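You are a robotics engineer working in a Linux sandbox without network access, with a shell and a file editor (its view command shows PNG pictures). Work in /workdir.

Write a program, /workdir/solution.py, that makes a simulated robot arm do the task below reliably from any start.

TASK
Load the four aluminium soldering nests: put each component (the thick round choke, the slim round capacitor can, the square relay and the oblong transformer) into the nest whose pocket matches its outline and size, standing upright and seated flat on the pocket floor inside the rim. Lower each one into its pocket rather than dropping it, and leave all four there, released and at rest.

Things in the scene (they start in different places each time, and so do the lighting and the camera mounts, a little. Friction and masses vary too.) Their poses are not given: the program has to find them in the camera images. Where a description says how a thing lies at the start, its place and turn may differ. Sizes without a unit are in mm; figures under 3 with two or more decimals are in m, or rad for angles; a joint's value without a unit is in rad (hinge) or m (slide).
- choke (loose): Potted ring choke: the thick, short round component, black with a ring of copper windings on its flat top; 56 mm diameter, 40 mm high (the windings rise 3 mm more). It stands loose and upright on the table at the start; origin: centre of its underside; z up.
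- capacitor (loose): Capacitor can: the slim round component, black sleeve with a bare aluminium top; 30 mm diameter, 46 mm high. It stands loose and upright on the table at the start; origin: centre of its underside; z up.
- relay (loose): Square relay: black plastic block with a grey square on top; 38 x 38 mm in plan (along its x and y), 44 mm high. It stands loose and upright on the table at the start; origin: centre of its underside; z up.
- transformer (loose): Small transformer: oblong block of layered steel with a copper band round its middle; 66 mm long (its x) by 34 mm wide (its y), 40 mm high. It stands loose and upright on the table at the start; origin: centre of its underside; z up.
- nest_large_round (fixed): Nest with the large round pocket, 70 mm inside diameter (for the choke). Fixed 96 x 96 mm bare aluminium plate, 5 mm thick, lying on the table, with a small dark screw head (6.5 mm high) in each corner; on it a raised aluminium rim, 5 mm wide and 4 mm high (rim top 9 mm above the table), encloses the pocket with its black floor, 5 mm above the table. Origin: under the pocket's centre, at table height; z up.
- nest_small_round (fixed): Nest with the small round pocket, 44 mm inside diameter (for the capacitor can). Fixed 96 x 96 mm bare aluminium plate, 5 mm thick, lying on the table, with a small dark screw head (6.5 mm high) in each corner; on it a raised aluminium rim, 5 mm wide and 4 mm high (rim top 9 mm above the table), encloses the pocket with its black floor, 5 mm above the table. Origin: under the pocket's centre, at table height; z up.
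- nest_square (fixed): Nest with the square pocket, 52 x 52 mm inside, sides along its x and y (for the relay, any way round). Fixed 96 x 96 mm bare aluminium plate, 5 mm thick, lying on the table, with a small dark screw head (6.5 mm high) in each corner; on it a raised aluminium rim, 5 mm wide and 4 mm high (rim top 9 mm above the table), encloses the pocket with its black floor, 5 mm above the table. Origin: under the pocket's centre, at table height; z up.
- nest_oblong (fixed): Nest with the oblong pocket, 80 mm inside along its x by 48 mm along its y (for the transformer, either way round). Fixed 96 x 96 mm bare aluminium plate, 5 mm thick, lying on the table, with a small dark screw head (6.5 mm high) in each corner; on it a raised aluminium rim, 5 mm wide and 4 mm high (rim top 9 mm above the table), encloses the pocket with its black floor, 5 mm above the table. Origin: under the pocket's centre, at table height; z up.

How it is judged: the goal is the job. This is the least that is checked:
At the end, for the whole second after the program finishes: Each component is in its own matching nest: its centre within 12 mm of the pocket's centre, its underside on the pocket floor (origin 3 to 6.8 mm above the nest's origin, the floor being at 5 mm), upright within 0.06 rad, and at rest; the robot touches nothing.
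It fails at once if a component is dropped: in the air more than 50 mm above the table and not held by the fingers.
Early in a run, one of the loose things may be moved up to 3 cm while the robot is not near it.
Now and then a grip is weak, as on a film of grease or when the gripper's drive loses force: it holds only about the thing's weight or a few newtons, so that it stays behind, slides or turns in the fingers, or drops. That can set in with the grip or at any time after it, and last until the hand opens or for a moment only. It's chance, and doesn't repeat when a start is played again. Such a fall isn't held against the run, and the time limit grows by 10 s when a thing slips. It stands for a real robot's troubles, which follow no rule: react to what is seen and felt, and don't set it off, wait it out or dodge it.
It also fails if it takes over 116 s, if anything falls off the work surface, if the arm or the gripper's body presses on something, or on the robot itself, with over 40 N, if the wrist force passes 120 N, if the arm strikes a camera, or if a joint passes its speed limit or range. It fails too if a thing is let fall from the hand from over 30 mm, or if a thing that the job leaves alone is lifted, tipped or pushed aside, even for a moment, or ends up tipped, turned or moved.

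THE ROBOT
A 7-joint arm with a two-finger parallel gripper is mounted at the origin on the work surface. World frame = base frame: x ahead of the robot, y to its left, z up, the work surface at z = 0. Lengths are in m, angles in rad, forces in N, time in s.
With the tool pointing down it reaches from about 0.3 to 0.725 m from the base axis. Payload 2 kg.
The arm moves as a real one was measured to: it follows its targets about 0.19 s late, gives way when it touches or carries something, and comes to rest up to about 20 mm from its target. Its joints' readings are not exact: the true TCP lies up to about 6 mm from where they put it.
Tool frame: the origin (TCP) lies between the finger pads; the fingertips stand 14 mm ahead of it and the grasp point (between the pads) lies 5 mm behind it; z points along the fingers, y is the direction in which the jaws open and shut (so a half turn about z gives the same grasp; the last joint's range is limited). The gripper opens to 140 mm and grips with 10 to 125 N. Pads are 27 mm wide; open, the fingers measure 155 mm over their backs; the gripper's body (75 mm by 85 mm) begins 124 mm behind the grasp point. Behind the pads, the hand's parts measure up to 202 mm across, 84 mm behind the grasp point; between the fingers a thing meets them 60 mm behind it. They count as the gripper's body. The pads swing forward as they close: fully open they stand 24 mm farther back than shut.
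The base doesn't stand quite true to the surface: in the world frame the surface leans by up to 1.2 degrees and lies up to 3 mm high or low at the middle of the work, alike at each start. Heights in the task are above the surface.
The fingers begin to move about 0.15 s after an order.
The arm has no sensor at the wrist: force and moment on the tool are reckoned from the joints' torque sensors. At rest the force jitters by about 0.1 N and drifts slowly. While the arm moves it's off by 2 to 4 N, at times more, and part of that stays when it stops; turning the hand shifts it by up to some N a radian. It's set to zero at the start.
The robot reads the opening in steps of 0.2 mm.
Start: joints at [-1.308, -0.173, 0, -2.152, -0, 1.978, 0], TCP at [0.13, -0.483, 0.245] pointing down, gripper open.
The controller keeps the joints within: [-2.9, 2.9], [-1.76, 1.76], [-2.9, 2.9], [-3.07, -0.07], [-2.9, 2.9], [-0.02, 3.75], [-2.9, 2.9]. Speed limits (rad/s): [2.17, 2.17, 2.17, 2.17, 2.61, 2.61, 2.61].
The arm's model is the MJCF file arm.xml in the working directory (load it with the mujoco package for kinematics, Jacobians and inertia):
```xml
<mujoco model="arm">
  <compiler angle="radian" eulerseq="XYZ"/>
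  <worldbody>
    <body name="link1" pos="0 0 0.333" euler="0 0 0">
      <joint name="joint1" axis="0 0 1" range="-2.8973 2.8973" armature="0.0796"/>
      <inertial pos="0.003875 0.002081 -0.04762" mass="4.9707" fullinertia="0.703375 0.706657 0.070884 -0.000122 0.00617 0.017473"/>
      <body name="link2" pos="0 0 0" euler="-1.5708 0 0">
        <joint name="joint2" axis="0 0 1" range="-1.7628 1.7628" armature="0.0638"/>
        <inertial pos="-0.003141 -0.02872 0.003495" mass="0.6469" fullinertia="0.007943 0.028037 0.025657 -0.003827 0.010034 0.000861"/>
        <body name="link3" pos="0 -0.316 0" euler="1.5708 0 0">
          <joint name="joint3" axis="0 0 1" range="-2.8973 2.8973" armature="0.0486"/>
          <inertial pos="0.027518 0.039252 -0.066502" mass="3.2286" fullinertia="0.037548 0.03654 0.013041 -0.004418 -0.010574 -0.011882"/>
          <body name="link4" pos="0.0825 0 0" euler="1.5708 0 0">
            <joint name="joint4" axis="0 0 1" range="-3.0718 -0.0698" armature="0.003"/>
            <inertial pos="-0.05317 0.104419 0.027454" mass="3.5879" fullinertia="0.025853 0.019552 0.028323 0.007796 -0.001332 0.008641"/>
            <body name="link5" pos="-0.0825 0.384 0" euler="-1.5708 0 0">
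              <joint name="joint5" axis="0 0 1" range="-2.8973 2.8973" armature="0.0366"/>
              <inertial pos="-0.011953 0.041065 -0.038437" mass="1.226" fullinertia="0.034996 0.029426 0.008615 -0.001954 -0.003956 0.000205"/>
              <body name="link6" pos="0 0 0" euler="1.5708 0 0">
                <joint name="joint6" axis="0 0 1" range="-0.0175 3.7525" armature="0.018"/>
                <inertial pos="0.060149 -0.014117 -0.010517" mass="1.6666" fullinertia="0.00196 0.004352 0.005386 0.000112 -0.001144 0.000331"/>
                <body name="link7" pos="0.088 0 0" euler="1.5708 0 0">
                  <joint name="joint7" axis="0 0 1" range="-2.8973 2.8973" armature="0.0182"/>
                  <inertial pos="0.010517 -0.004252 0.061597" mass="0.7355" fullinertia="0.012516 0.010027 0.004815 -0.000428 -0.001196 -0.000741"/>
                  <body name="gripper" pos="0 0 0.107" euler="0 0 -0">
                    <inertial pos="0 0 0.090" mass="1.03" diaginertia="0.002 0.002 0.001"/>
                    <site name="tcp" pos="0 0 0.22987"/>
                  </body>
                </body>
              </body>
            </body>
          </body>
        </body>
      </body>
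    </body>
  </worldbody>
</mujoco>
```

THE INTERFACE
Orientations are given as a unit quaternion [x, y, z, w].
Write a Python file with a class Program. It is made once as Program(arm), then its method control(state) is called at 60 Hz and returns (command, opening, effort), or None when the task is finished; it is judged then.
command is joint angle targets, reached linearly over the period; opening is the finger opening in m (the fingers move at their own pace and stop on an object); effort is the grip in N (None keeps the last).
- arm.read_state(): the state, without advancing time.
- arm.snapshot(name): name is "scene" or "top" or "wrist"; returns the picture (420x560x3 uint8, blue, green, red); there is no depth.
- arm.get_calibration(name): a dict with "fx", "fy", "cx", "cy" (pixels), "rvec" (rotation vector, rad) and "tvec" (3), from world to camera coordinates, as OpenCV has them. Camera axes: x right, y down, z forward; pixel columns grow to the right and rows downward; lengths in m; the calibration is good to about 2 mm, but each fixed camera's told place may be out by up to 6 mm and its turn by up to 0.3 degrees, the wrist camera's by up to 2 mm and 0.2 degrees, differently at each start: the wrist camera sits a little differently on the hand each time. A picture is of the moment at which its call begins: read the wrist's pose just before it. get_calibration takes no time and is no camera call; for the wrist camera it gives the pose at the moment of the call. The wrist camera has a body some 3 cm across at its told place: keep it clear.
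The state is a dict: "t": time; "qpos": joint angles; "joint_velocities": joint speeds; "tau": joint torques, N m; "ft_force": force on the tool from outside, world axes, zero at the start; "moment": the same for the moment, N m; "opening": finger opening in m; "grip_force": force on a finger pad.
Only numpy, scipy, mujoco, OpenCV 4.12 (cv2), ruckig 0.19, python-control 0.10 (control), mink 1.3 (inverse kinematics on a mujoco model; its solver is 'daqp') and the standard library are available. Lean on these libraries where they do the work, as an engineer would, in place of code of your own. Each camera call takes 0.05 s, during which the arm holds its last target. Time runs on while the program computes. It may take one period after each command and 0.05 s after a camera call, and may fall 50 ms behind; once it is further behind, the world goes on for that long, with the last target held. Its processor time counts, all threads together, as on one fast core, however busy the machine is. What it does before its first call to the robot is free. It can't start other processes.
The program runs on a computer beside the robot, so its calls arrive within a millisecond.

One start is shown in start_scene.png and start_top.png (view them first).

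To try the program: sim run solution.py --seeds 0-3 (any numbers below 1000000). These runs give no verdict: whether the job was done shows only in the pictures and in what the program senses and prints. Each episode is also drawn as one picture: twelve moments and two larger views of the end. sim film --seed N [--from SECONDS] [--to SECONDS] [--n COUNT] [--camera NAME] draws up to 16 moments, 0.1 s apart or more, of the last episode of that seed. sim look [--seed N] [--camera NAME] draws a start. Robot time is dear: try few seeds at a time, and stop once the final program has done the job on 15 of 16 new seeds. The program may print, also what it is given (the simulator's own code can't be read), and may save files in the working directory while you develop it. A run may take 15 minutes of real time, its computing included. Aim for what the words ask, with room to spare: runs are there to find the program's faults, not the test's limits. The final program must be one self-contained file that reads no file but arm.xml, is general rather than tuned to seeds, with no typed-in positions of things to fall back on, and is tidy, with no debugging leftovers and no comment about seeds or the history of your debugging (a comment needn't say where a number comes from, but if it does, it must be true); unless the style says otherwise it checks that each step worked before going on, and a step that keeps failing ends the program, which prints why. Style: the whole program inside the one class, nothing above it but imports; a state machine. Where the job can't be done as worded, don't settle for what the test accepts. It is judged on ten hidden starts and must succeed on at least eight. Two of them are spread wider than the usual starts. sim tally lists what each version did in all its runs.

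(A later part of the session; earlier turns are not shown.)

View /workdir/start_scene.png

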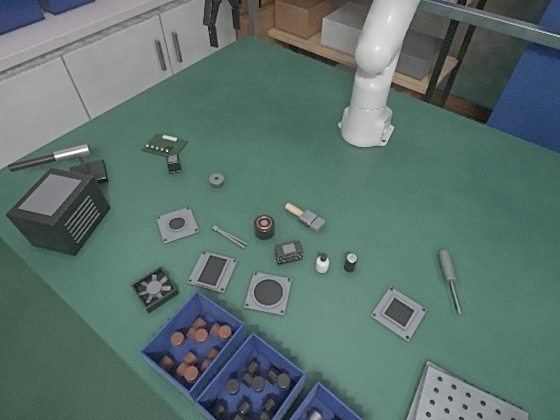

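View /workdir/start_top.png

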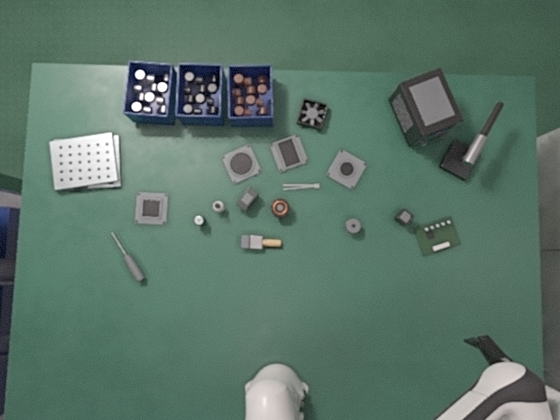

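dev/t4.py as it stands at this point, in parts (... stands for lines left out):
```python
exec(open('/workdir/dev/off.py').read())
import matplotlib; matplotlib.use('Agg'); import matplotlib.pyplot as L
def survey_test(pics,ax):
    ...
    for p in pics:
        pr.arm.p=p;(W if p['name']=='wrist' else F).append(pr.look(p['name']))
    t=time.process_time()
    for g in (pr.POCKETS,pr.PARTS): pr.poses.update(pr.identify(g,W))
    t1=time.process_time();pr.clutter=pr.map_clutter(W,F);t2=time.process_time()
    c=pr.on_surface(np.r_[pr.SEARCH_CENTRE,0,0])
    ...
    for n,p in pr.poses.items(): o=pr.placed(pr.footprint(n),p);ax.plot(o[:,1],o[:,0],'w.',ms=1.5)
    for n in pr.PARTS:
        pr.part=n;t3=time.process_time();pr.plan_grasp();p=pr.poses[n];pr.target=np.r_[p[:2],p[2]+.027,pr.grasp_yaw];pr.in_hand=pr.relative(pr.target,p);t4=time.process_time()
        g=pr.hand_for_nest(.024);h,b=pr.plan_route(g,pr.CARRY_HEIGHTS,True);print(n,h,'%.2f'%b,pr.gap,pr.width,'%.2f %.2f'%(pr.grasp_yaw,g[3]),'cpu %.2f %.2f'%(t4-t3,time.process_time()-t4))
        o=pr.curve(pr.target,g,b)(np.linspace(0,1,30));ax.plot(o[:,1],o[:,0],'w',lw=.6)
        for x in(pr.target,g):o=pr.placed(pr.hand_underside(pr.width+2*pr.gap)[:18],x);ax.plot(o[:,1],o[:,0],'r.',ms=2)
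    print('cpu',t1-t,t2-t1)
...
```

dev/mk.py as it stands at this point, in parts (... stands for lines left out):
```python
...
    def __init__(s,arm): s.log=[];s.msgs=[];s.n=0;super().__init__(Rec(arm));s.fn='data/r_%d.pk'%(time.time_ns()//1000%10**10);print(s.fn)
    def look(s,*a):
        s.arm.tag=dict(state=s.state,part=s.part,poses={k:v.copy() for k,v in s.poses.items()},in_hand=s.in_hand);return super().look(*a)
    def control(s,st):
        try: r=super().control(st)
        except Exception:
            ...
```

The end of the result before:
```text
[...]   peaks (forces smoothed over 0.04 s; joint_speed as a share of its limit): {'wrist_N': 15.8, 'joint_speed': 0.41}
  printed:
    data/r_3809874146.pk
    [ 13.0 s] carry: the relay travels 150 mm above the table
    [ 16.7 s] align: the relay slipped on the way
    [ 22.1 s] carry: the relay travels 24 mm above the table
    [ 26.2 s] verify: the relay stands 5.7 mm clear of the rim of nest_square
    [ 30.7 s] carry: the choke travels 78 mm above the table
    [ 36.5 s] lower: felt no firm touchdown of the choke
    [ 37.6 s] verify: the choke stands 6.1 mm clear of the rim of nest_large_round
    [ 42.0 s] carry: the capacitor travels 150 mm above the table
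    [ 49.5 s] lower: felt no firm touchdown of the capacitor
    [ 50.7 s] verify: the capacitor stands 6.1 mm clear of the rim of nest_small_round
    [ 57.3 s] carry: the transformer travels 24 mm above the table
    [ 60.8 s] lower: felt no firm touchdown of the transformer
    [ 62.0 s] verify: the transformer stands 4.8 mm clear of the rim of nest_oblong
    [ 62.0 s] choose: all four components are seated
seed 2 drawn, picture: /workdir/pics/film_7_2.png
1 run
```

```bash
cd /workdir; cat > dev/show.py <<'E'
exec(open('/workdir/dev/off.py').read())
import matplotlib; matplotlib.use('Agg'); import matplotlib.pyplot as L
l,pics=pickle.load(open(sys.argv[1],'rb'));t0,t1=map(float,sys.argv[2:4]) if len(sys.argv)>2 else (0,999)
l=[x for x in l if t0<=x['t']<=t1];A={k:np.array([x[k] for x in l]) for k in l[0]};t=A['t']
pr=P(Stub(pics[0]))
f,a=L.subplots(5,1,figsize=(19,12),sharex=True)
a[0].plot(t,1e3*(A['p'][:,2]-pr.surface(A['p'])),t,1e3*(A['pose'][:,2]-pr.surface(A['pose'])));a[0].set_ylim(15,190)
a[1].plot(t[6:],(A['p'][6:]-A['pose'][:-6])[:,:3]*1e3);a[1].set_ylim(-8,8);a[2].plot(t,A['ft_force']);a[3].plot(t,A['opening']*1e3,t,A['grip_force']);a[4].plot(t,A['trim'])
for i in range(1,len(t)):
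    if A['state'][i]!=A['state'][i-1]:
        a[0].text(t[i],150,A['state'][i],rotation=90)
        for x in a:x.axvline(t[i],c='k',lw=.3)
for x in a:x.grid(axis='y')
L.tight_layout();L.savefig('m.png')
T=[]
for p in pics:
    g=p['tag']
    if p['name']!='wrist' or g['state']=='survey' or not t0<=p['st']['t']<=t1:continue
    pr.arm.p=p;v=pr.look();v['img']=p['img'];n=g['part'];nest=pr.PARTS[n]['nest'];D={};txt=''
    if g['state'] in('grasp','lift','align','carry'):
        e=g['poses'][n] if g['state']=='grasp' else pr.compose(v['hand'],g['in_hand'])
        D[n],q=pr.fit(n,v,e,False,.3);txt='%.2f %s'%(q,mm(pr.relative(v['hand'],D[n])-pr.relative(v['hand'],e))[[0,1,3]])
        if g['state']=='align':
            v2=pr.without(v,n,e);D[nest],q=pr.fit(nest,v2,g['poses'][nest],least_seen=.2);txt+=' | %.2f %s'%(q,mm(D[nest]-g['poses'][nest])[[0,1,3]])
    elif n in g['poses']:
        q,D[n]=pr.candidates(n,[v],g['poses'][n],.042 if g['state']=='approach' else .012,.0015,2,on_table=g['state']=='approach')[0];txt='%.2f %s'%(q,mm(D[n]-g['poses'][n])[[0,1]])
    print('%.1f'%p['st']['t'],g['state'],n,txt)
    v['clear']=np.where((np.indices(v['clear'].shape).sum(0)%6==0),v['clear'],1)
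    im=draw(pr,v,D,1.6)[250:570,290:610].copy();cv2.putText(im,'%.1f %s'%(p['st']['t'],g['state']),(3,15),0,.5,(255,255,255));T.append(im)
while len(T)%6:T.append(T[0]*0)
cv2.imwrite('m2.png',np.vstack([np.hstack(T[i:i+6]) for i in range(0,len(T),6)]))
E
python dev/t4.py data/r_3809874146.pk; cp m.png m3.png; python dev/show.py data/r_3809874146.pk
```

View /workdir/m.png

View /workdir/m2.png

View /workdir/m3.png

View /workdir/pics/film_7_2.png

```text
   choke 0.64 (562 35) 0.26 (407 209) 0.23 (555 -63) 0.22 (421 203)
   transformer 0.71 (554 -70) 0.51 (408 198) 0.40 (415 214) 0.30 (494 154)
   relay 0.80 (410 202) 0.42 (553 -70) 0.41 (561 -61) 0.37 (544 -84)
   capacitor 0.99 (368 -311) 0.42 (517 121) 0.34 (551 -69) 0.32 (411 201)
   nest_large_round 0.93 (467 -361) 0.69 (633 201) 0.68 (613 -219) 0.60 (560 343)
   nest_small_round 0.96 (560 343) 0.77 (612 -217) 0.73 (467 -360) 0.69 (634 201)
   nest_square 0.97 (634 201) 0.69 (467 -361) 0.64 (612 -217) 0.62 (560 343)
   nest_oblong 0.96 (613 -219) 0.70 (633 201) 0.62 (467 -361) 0.57 (560 343)
choke 0.078 0.04 0.011 0.056 -0.79 -0.79 cpu 0.02 0.05
transformer 0.024 0.00 0.011 0.034 0.88 0.34 cpu 0.01 0.04
relay 0.15 0.00 0.011 0.038 -0.41 -0.40 cpu 0.01 0.05
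capacitor 0.15 0.00 0.011 0.03 -0.52 1.05 cpu 0.01 0.05
cpu 0.766310907 0.116081361
9.8 approach relay 0.76 [ 1.3 -1. ]
12.3 grasp relay 0.97 [-0.  -0.1 -0.9]
13.0 lift relay 0.94 [ 0.   0.  -0.1]
16.7 align relay 0.92 [-2.4  0.   0.9] | 0.95 [ 0.3 -1.3 -0.2]
18.9 approach relay 0.40 [ 2.3 -0.2]
21.3 grasp relay 0.94 [ 0.3 -0.3 -0.1]
22.1 lift relay 0.97 [ 0.  -0.1  0. ]
23.5 align relay 0.94 [ 0. -0.  0.] | 0.97 [ 0.4 -1.2  0.1]
26.2 verify relay 0.94 [-1.6 -0.3]
27.6 approach choke 0.71 [ 0.3 -0.1]
29.9 grasp choke 0.83 [0.3 0.5 0. ]
30.7 lift choke 0.83 [-0.  0.  0.]
34.8 align choke 0.85 [ 0.1 -0.   0. ] | 0.82 [-0.2 -0.8  0.1]
37.6 verify choke 0.97 [-1.1  1.2]
38.8 approach capacitor 0.96 [-0.3 -0.8]
41.3 grasp capacitor 0.95 [-0.1  0.4 -0. ]
42.0 lift capacitor 0.91 [-0.1  0.1  0. ]
47.8 align capacitor 1.00 [ 0.3 -0.1 -0. ] | 0.98 [ 0.5 -0.2  0.1]
50.7 verify capacitor 1.00 [-0.6 -2. ]
54.1 approach transformer 0.88 [0.3 0.7]
56.6 grasp transformer 0.89 [ 0.3 -0.5 -1.4]
57.3 lift transformer 0.86 [ 0.1 -0.1 -0.2]
58.9 align transformer 0.70 [-0.   0.4  2.7] | 0.96 [-0.4  0.2 -0.1]
62.0 verify transformer 0.65 [-1.   0.5]
```

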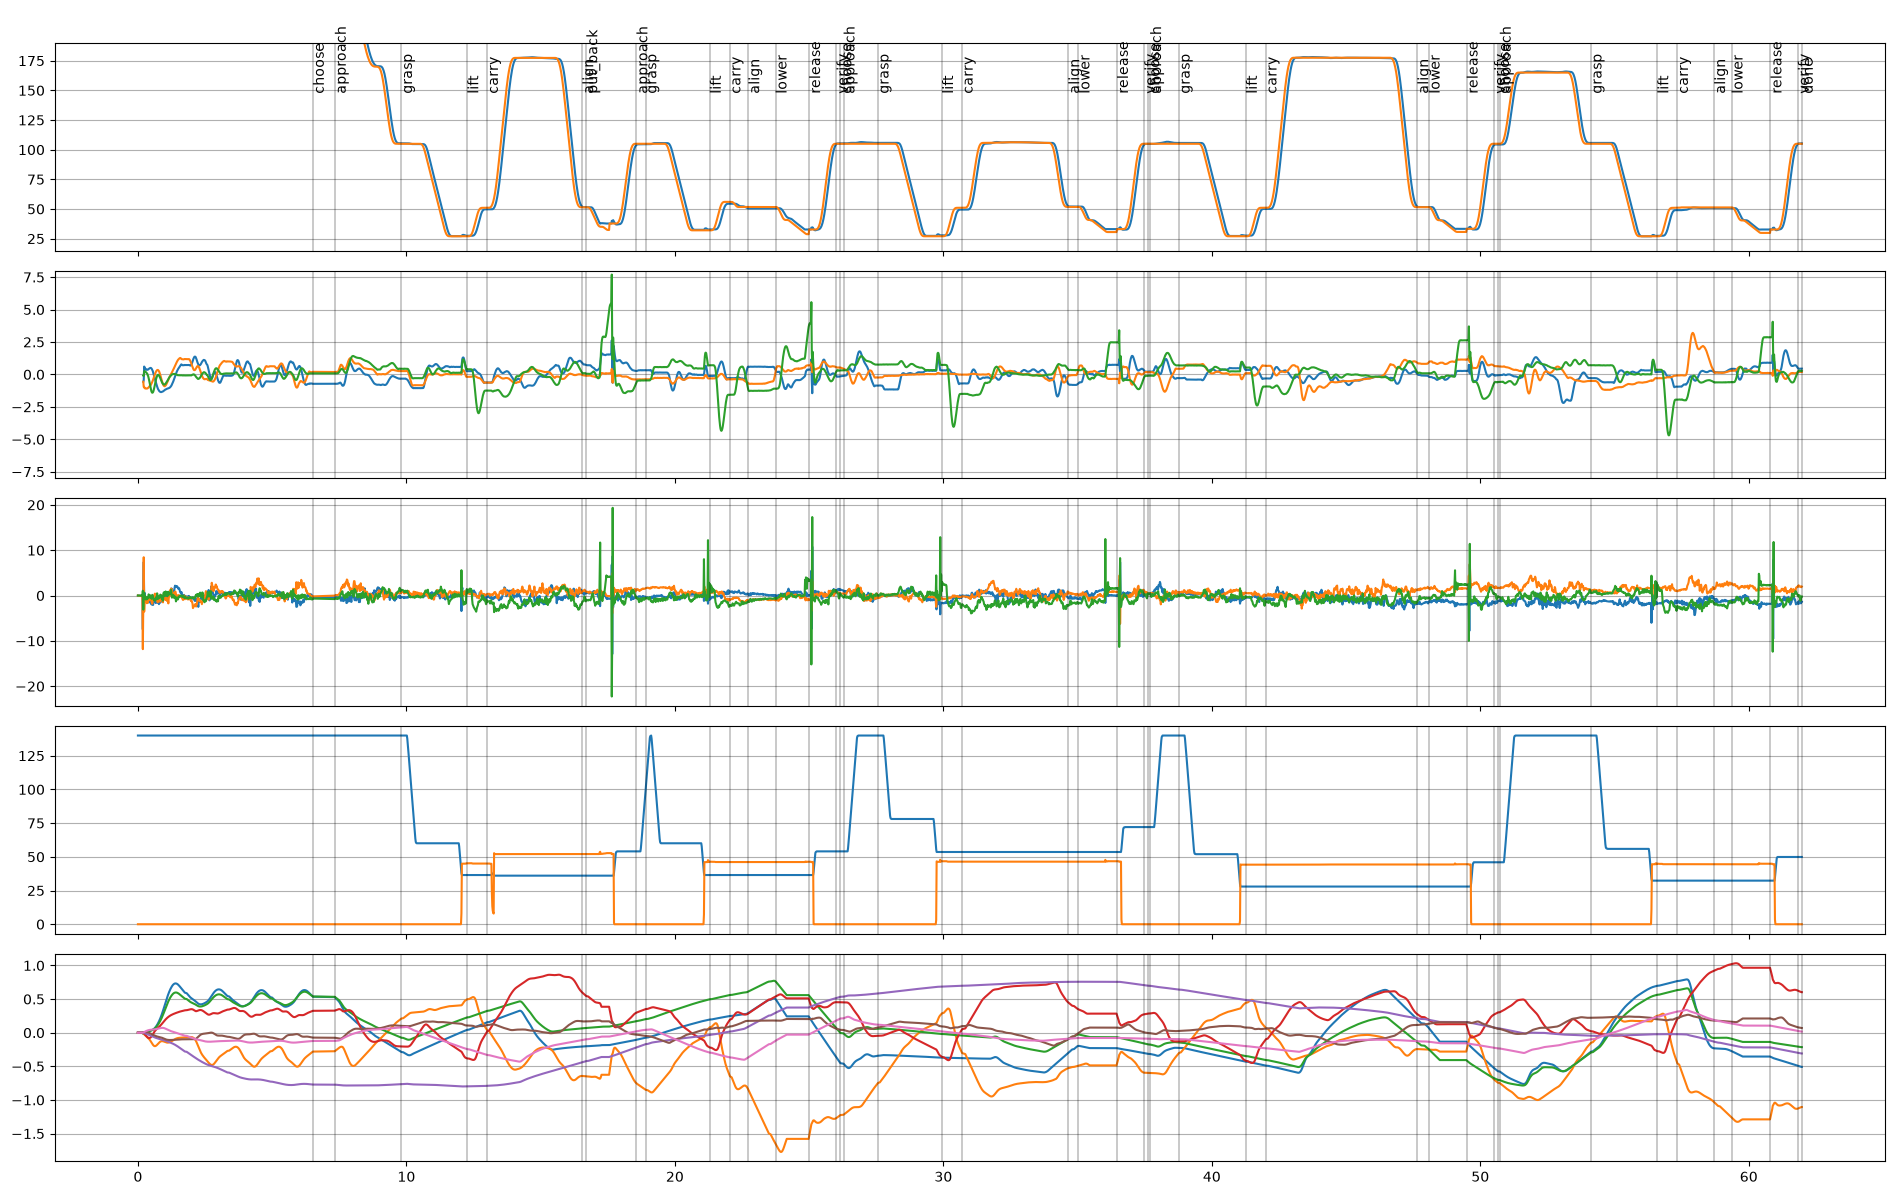

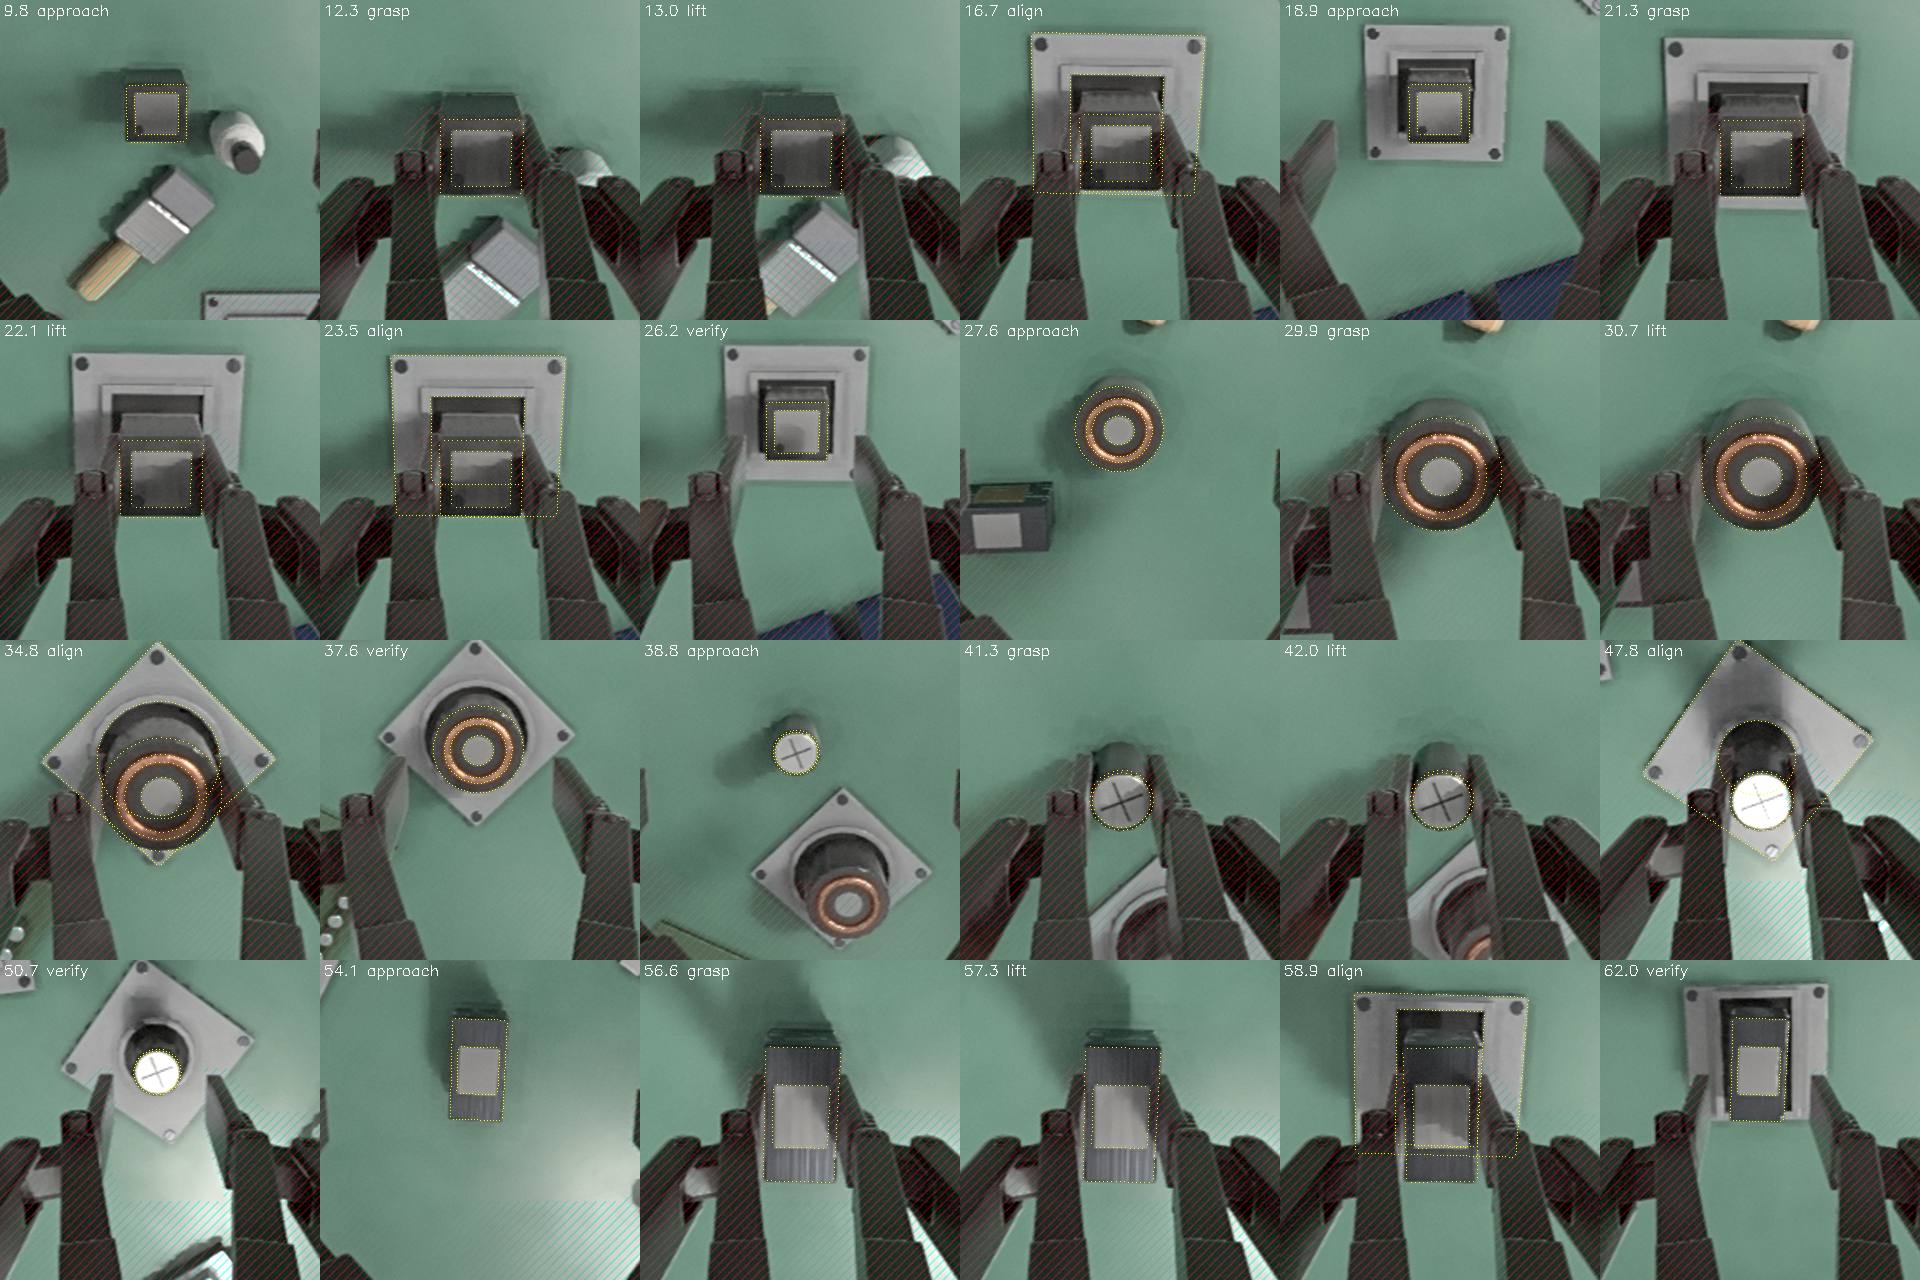

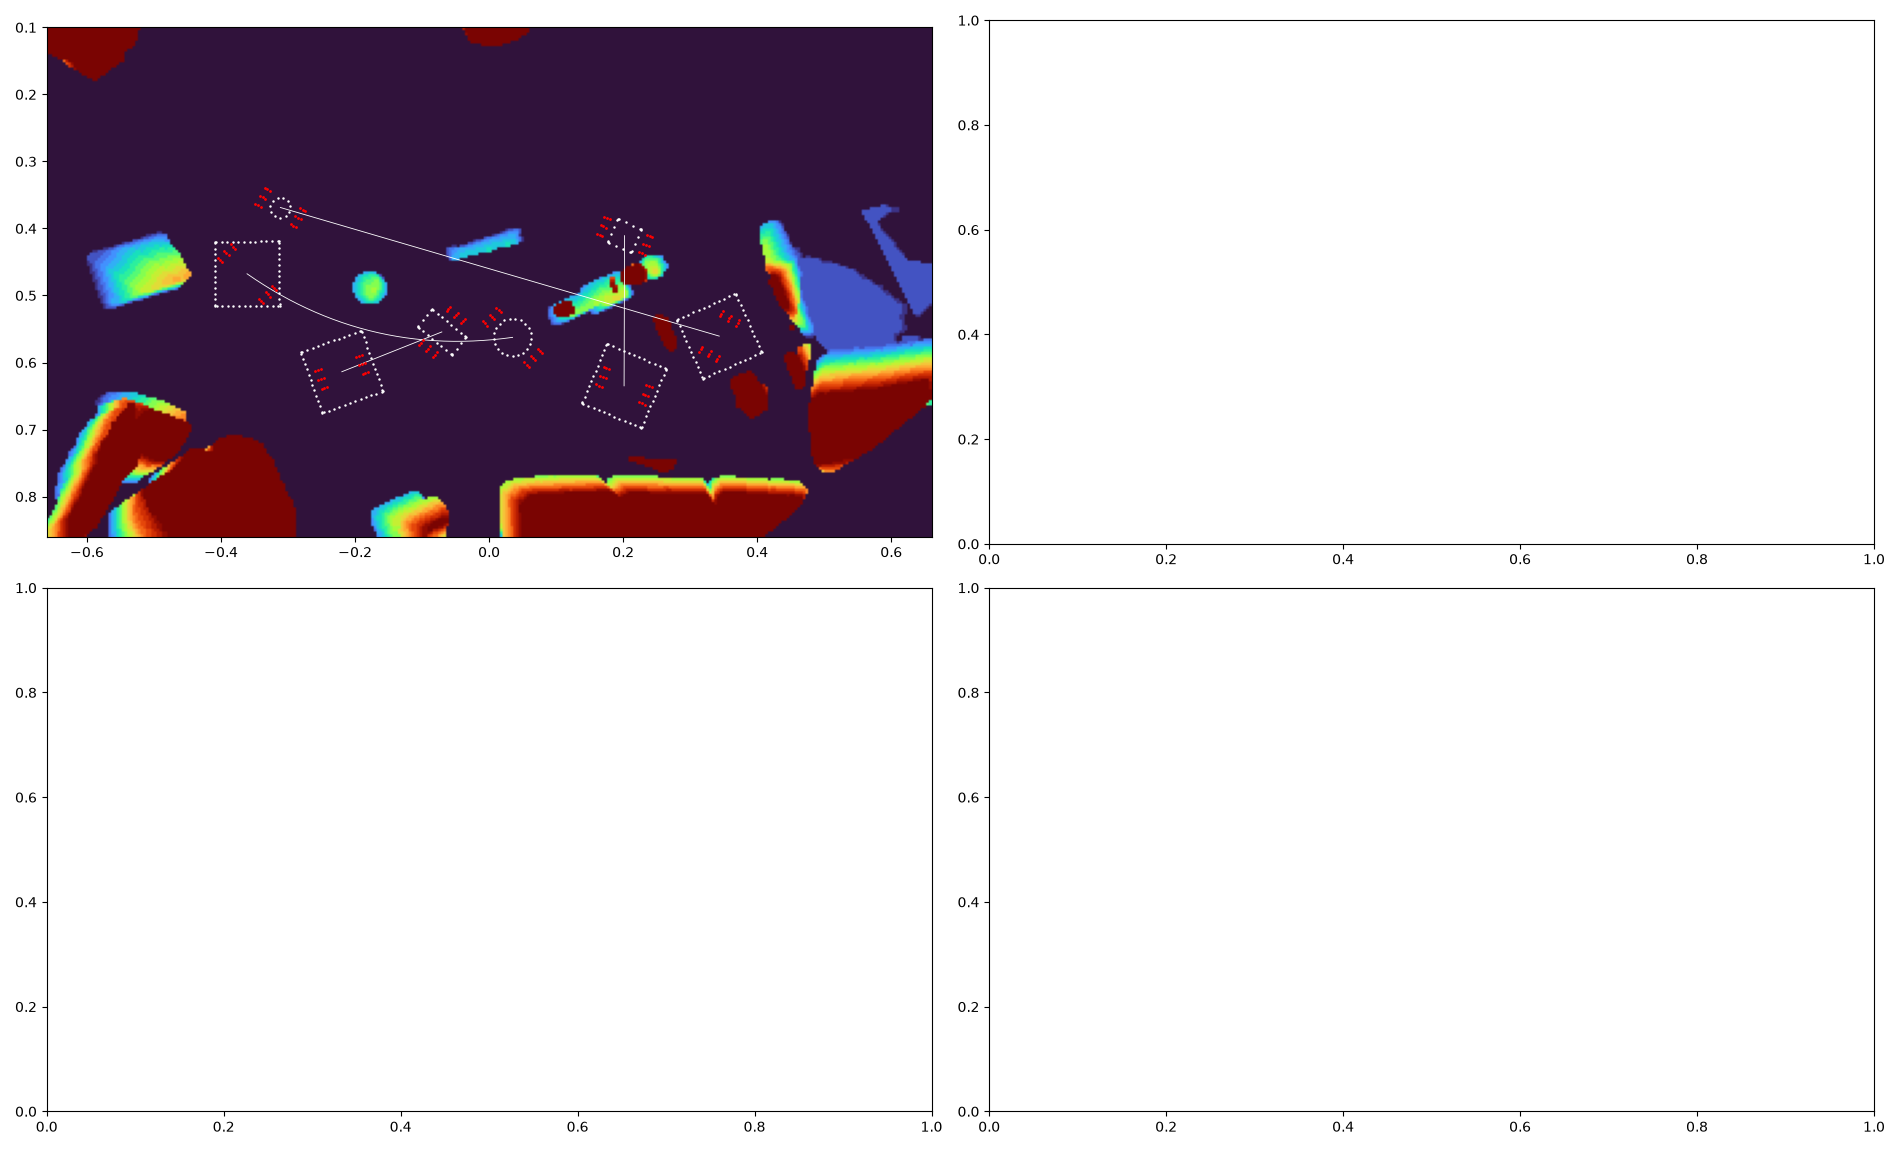

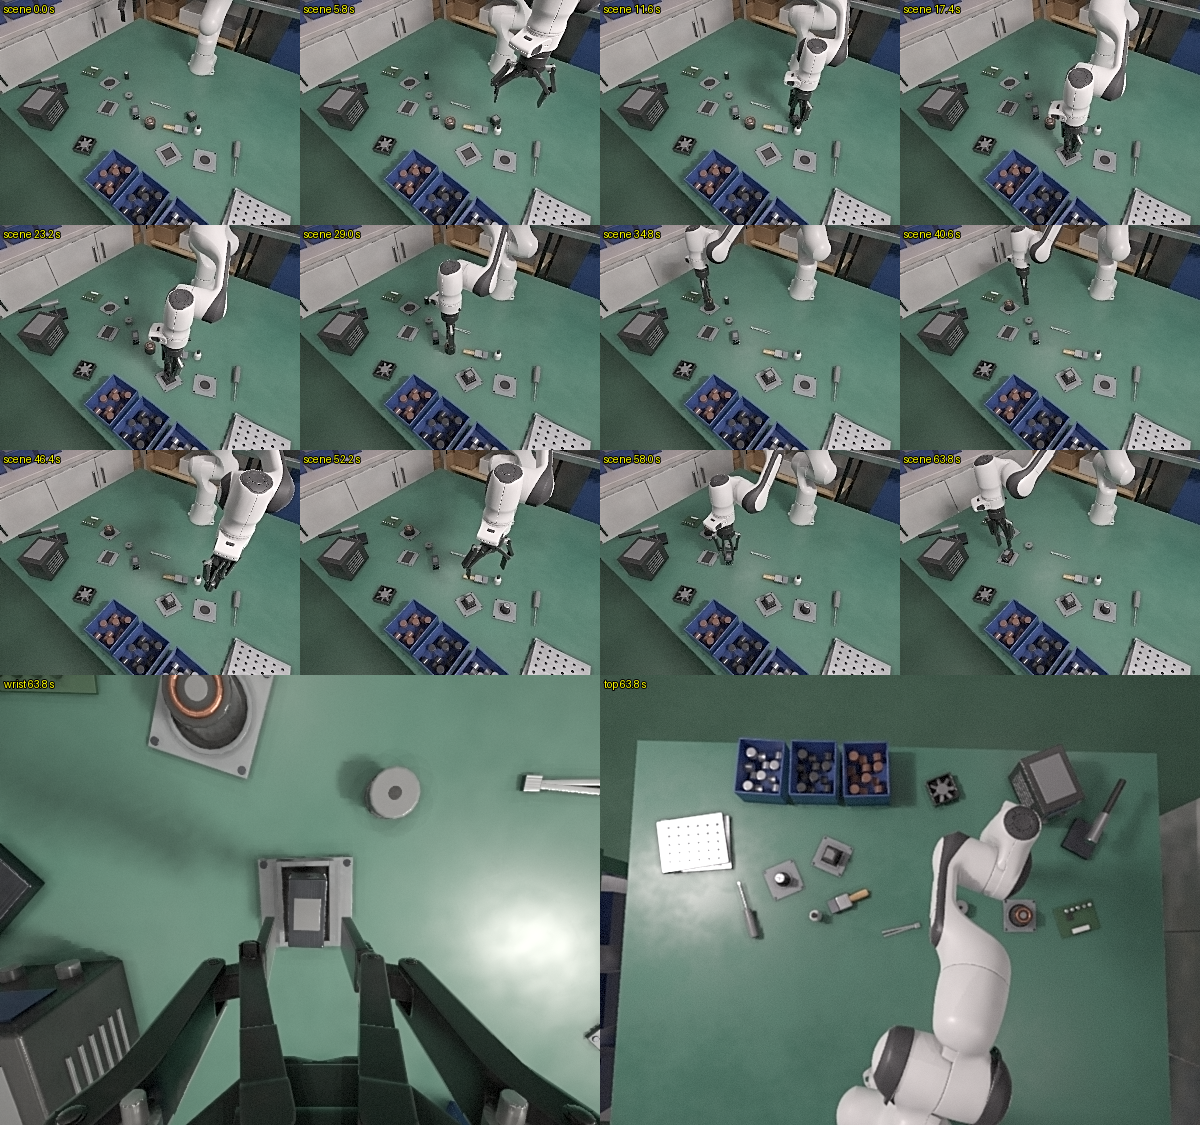

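```bash
cd /workdir; python - <<'E'
exec(open('dev/ed.py').read())
rep('from scipy import ndimage\n','from scipy import interpolate, ndimage, sparse\n')
between('    CARRY_HEIGHTS =','    MIN_ROOM','''    TEST_LIFT = 0.014
    CARRY_HEIGHT = 0.044
    MAX_SLIDE = 0.027
''')
rep('''        self.trimming = True
        self.target =''','''        self.trimming = True
        self.held_up = 0.0
        self.target =''')
rep('acceleration = (refs[-1] - 2 * refs[-2] + refs[-3]) / self.DT ** 2','acceleration = np.clip((refs[-1] - 2 * refs[-2] + refs[-3]) / self.DT ** 2, -5, 5)')
rep('''        if self.trimming:
''','''        self.held_up = -jacobian[2] @ error
        if self.trimming:
''')
rep('''        self.ik.update(self.sensed["qpos"] + self.JOINT_OFFSET)
        self.references = [self.ik.q.copy()] * (self.DEAD_TIME + 2)
''','''        self.target = self.hand_pose()
        self.ik.update(self.sensed["qpos"] + self.JOINT_OFFSET)
        self.references = [self.solve_ik()] * (self.DEAD_TIME + 2)
''')
rep('''        self.held_up = 0.0
        self.target = self.hand_pose()
''','''        self.held_up = 0.0
''')
between('    def servo(self)','        speed = (refs','''    def solve_ik(self):
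        turn = mink.SO3.from_rpy_radians(np.pi, 0, self.target[3])
        self.tool_task.set_target(mink.SE3.from_rotation_and_translation(turn, self.target[:3]))
        for _ in range(2):
            step = mink.solve_ik(self.ik, [self.tool_task, self.elbow_task], self.DT, "daqp", 1e-6)
            self.ik.integrate_inplace(step, self.DT)
        return self.ik.q.copy()

    def servo(self):
        """Joint command for self.target: servo-model feed-forward plus joint feedback."""
        refs = self.references = self.references[1:] + [self.solve_ik()]
''')
between('    @staticmethod\n    def tool_rotation','    @staticmethod\n    def wrap','')
between('    @staticmethod\n    def curve','s * (1 - s) * bow, side)\n','''    @staticmethod
    def line(start, goal):
        start, run = np.array(start), np.array(goal) - start
        return lambda s: start + np.outer(s, run)
@@''')
rep('@@s * (1 - s) * bow, side)\n','')
rep('self.follow(self.curve(self.target, goal), speed, interrupt)','self.follow(self.line(self.target, goal), speed, interrupt)')
rep('0.09, self.force_guard(9.0))','0.09, self.touch_test())')
rep('''        self.in_hand = self.relative(view["hand"], held)
        return "lift"''','''        self.in_hand = self.relative(view["hand"], held)
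        # The pads square a flat-sided component up more exactly than the camera can tell.
        self.in_hand[3] -= self.wrap(self.in_hand[3], np.pi / 2)
        return "lift"''')
rep('self.target[2] + self.CARRY_HEIGHTS[0], 0.1','self.target[2] + self.TEST_LIFT, 0.1')
between('    def carry(self)','    def align','''    def carry(self):
        """Take the component to a little above its nest, keeping over bare table if possible."""
        goal = self.hand_for_nest(self.CARRY_HEIGHT)
        route = self.plan_carry(goal)
        start, end = route(np.array([0.0, 1.0]))
        for path in (self.line(self.target, start), route, self.line(end, goal)):
            if not (yield from self.follow(path, 0.2, self.lost_hold)):
                self.report(f"the {self.part} fell from the fingers")
                yield from self.move_to_height(max(self.surface(self.target) + self.HOVER_HEIGHT, self.target[2]))
                return "approach"
        return "align"

''')
rep('''                self.report(f"the {self.part} slipped on the way")
                return "put_back"''','''                self.report(f"the {self.part} slipped on the way")
                return "lower" if self.gripping() else "release"''')
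rep('goal = self.hand_for_nest(self.CARRY_HEIGHTS[0])\n            error','goal = self.hand_for_nest(self.CARRY_HEIGHT)\n            error')
between('    def still_in_place','    def room_in','''    def lost_hold(self):
        """Whether the fingers are empty; until then, keeps note of where the component is."""
        if self.gripping():
            self.poses[self.part] = self.on_surface(self.compose(self.hand_pose(), self.in_hand))
        return not self.gripping()

    def still_in_place(self, view):
        """Whether the component is still seen where it was gripped."""
        expected = self.compose(view["hand"], self.in_hand)
        held, share = self.fit(self.part, view, expected, on_table=False, least_seen=0.3)
        return self.gripping() and share >= self.MIN_QUALITY and np.hypot(*(held - expected)[:2]) < 0.002

''')
between('    def force_guard','    def travel','''    def touch_test(self):
        """A test for contact from below: the force has risen and the hand lags its target."""
        rest = self.sensed["ft_force"][2]
        return lambda: self.sensed["ft_force"][2] - rest > 3.0 and self.held_up > 0.003

    def set_down(self, z):
        """Lower until the held component touches down, expected with the TCP at z."""
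        touching = self.touch_test()
        if (yield from self.move_to_height(min(z + 0.007, self.target[2]), 0.05, touching)):
            self.trimming = False
            if (yield from self.move_to_height(z - 0.006, 0.018, touching)):
                yield from self.wait(0.3, touching)
                return touching()
        return True

    def withdraw(self):
        """Ease off the pressure, open the fingers a little, and rise to hover height."""
        yield from self.move_to_height(max(self.hand_pose()[2] - 0.001, self.target[2]), 0.05)
        self.trimming = True
        yield from self.set_opening(max(self.width + 2 * self.RELEASE_GAP, self.sensed["opening"]))
        yield from self.move_to_height(max(self.surface(self.target) + self.HOVER_HEIGHT, self.target[2]))

''')
between('    def travel','    # ------------------------------------------------------------------ planning','''    def travel(self, goal):
        """Take the empty hand to hover height over the goal, clear of everything."""
        level = self.line(self.on_surface(self.target), self.on_surface(goal))
        body = self.hand_underside(self.WIDE_OPEN) - (0, 0, 0.015)
        height = self.safe_height(level, body, self.obstacles(), self.HOVER_HEIGHT)
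        yield from self.move_to_height(max(self.target[2], self.surface(self.target) + height))
        yield from self.move(self.on_surface(goal, height), 0.35)
        yield from self.move(self.on_surface(goal, self.HOVER_HEIGHT))

''')
between('    def plan_route','    # ------------------------------------------------------------------ motion','''    def safe_height(self, level_path, body, obstacles, lowest):
        """The least height at which the body's points clear the obstacles all along a path."""
        swept = np.vstack([self.placed(body, pose) for pose in level_path(np.linspace(0, 1, 90))])
        clearance = self.clearance_test(obstacles)
        for height in np.arange(lowest, 0.2, self.LAYER):
            if clearance(swept + (0, 0, height)) > 0.010:
                break
        return height

    def plan_carry(self, goal):
        """A level path to above the goal that keeps the component clear even if it slides down."""
        obstacles = self.obstacles(skip=self.part, doubt=0.03)
        load = np.r_[self.placed(self.footprint(self.part), self.in_hand), [self.in_hand[:3]]]
        body = np.r_[load - (0, 0, self.MAX_SLIDE), self.hand_underside(self.width) - (0, 0, 0.008)]
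        places = self.plan_track(obstacles, goal, np.hypot(*body[body[:, 2] < 0, :2].T).max())
        progress = np.linspace(0, 1, len(places))
        yaws = self.target[3] + progress * (goal[3] - self.target[3])
        level = interpolate.CubicSpline(progress, np.c_[places, self.surface(places), yaws])
        height = self.safe_height(level, body, obstacles, self.CARRY_HEIGHT - self.in_hand[2])
        return lambda s: level(s) + (0, 0, height, 0)

    def plan_track(self, obstacles, goal, radius):
        """Evenly spaced points of a smooth track on which a fall would most likely hit nothing."""
        def nearness(occupied, reach):
            distance = cv2.distanceTransform((occupied == 0).astype(np.uint8), cv2.DIST_L2, 5) * self.CELL
            return np.clip((reach - distance[::2, ::2]) / 0.015, 0, 1)

        nests = np.zeros_like(obstacles)
        for nest in self.POCKETS:
            self.stamp(nests, nest, self.poses[nest], 0.0, 1.0)
        cost = 1 + 12 * nearness(obstacles, radius + 0.026) + 2 * nearness(nests, radius + 0.005)
        index = np.arange(cost.size).reshape(cost.shape)
        places = self.MAP_LOW + 2 * self.CELL * np.indices(cost.shape)[::-1].reshape(2, -1).T
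        radii = np.hypot(*places.T)
        cost = cost.ravel() + 50 * ((radii < 0.33) | (radii > 0.71))
        pairs = ((index[:, :-1], index[:, 1:]), (index[:-1], index[1:]),
                 (index[:-1, :-1], index[1:, 1:]), (index[:-1, 1:], index[1:, :-1]))
        here, there = (np.concatenate([cells.ravel() for cells in side]) for side in zip(*pairs))
        weights = (cost[here] + cost[there]) * np.hypot(*(places[here] - places[there]).T)
        graph = sparse.csr_array((weights, (here, there)), shape=(cost.size, cost.size))
        node, last = (np.hypot(*(places - pose[:2]).T).argmin() for pose in (self.target, goal))
        _, onward = sparse.csgraph.dijkstra(graph, directed=False, indices=last, return_predecessors=True)
        track = [self.target[:2]]
        while node != last and onward[node] != last:
            node = onward[node]
            track.append(places[node])
        track = np.array(track + [goal[:2]])

        # Mirroring the track about its ends keeps them in place through the smoothing.
        padded = np.pad(track, ((12, 12), (0, 0)), "reflect", reflect_type="odd")
        track = ndimage.gaussian_filter1d(padded, 2.5, axis=0)[12:-12]
        run = np.r_[0, np.cumsum(np.hypot(*np.diff(track, axis=0).T) + 1e-6)]
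        return interpolate.CubicSpline(run, track)(np.linspace(0, run[-1], len(track)))

''')
between('        for height in np.arange(1, self.LAYERS + 1)','        for name, pose in self.poses.items():\n            self.stamp(heights','''        standing = False
        for height in np.arange(1, self.LAYERS + 1) * self.LAYER:
            votes = np.array([self.rectify(view, verdict, self.MAP_LOW, cells, self.CELL, height - self.LAYER / 2)
                              for view, verdict in zip(wrist_views + fixed_views, verdicts)])
            filled = (votes.min(axis=0) > -0.5) & ((votes > 0.5).sum(axis=0) >= 2)
            # High up, silhouettes of different things cross by chance: ask for support below.
            standing = filled & (standing | (height < 0.06))
            heights[standing] = height
''')
# lost components may stand on a nest
between('    def identify','    def map_clutter','''    def identify(self, names, views, taken):
        """Find the named things anywhere in reach, each at a place not yet taken."""
        ranked = []
        for name in names:
            centre = self.on_surface(np.r_[self.SEARCH_CENTRE, 0, 0])
            options = self.candidates(name, views, centre, self.SEARCH_HALF, 0.003, 6)
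            if self.clutter is not None:
                # A component that has been handled may also be standing on a nest.
                for nest in self.POCKETS:
                    options += self.candidates(name, views, self.on_surface(self.poses[nest], self.FLOOR),
                                               self.PLATE / 2, 0.003, 2, on_table=False)
            ranked += [(quality, name, pose) for quality, pose in options]
        found = {}
        for quality, name, pose in sorted(ranked, key=lambda entry: -entry[0]):
            free = all(np.hypot(*(pose - other)[:2]) > 0.028 for other in (*taken, *found.values()))
            in_reach = self.REACH[0] < np.hypot(*pose[:2]) < self.REACH[1]
            if quality >= self.MIN_QUALITY and free and in_reach and name not in found:
                found[name] = pose
        return found

''')
rep('''            self.poses.update(self.identify([name for name in group if name not in self.poses], views))
''','''            known = [self.poses[name] for name in group if name in self.poses]
            self.poses.update(self.identify([name for name in group if name not in self.poses], views, known))
''')
rep('''        fixed_views = [self.look("top"), self.look("scene")] if self.clutter is None else []
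''','''        if not self.fixed_views:
            self.fixed_views = [self.look("top"), self.look("scene")]
''')
rep('self.map_clutter(views, fixed_views)','self.map_clutter(views, self.fixed_views)')
rep('''        self.clutter = None
''','''        self.fixed_views = []
        self.clutter = None
''')
save()
s=open('dev/t4.py').read()
rep('pr.identify(g,W)','pr.identify(g,W,[])')
rep("g=pr.hand_for_nest(.024);h,b=pr.plan_route(g,pr.CARRY_HEIGHTS,True);print(n,h,'%.2f'%b,","g=pr.hand_for_nest(.044);r=pr.plan_carry(g);o=r(np.linspace(0,1,100));print(n,'%.3f'%(o[0,2]-pr.surface(o[0])-.027),")
rep("o=pr.curve(pr.target,g,b)(np.linspace(0,1,30));","")
open('dev/t4.py','w').write(s)
s=open('dev/mk.py').read()
rep("    def control(s,st):","""    def choose(s):
        r=yield from super().choose()
        if r=='done':
            yield from s.move_to_height(.245);yield from s.move([.13,-.483,.245,-1.3],.5);yield from s.settle();s.look('top');s.look('scene')
        return r
    def plan_carry(s,g):
        r=super().plan_carry(g);o=r(np.linspace(0,1,50));s.report('h %.0f len %.2f'%(1e3*(o[0,2]-s.surface(o[0])+s.in_hand[2]),np.hypot(*np.diff(o[:,:2],axis=0).T).sum()));return r
    def control(s,st):""")
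open('dev/mk.py','w').write(s)
E
python dev/t4.py data/r_3809874146.pk data/sv_*779064488* data/sv_*8373.pk data/sv_*9262.pk | grep -v '^  '
```

View /workdir/m.png

```text
choke 0.044 0.011 0.056 -0.79 -0.79 cpu 0.02 0.02
transformer 0.044 0.011 0.034 0.88 0.34 cpu 0.01 0.01
relay 0.044 0.007 0.038 1.16 1.17 cpu 0.01 0.01
capacitor 0.044 0.011 0.03 0.52 0.52 cpu 0.01 0.01
cpu 1.1494892700000001 0.19667755299999978
choke 0.044 0.011 0.056 0.26 0.26 cpu 0.02 0.02
transformer 0.044 0.011 0.034 -1.20 0.08 cpu 0.01 0.02
relay 0.044 0.011 0.038 -0.85 -0.28 cpu 0.01 0.02
capacitor 0.044 0.011 0.03 -0.26 -0.26 cpu 0.02 0.02
cpu 0.7689884109999996 0.07926232500000019
choke 0.044 0.011 0.056 -0.52 -0.52 cpu 0.03 0.02
transformer 0.044 0.011 0.034 -0.62 -0.07 cpu 0.01 0.02
relay 0.044 0.011 0.038 0.39 -0.48 cpu 0.01 0.02
capacitor 0.044 0.011 0.03 0.26 0.26 cpu 0.02 0.02
cpu 1.2596983790000005 0.12582182700000022
choke 0.098 0.011 0.056 0.00 0.00 cpu 0.02 0.03
transformer 0.044 0.011 0.066 0.12 -1.14 cpu 0.01 0.02
relay 0.044 0.011 0.038 0.21 1.78 cpu 0.01 0.02
capacitor 0.044 0.011 0.03 0.00 0.00 cpu 0.02 0.02
cpu 1.1210942809999995 0.15204154999999986
```

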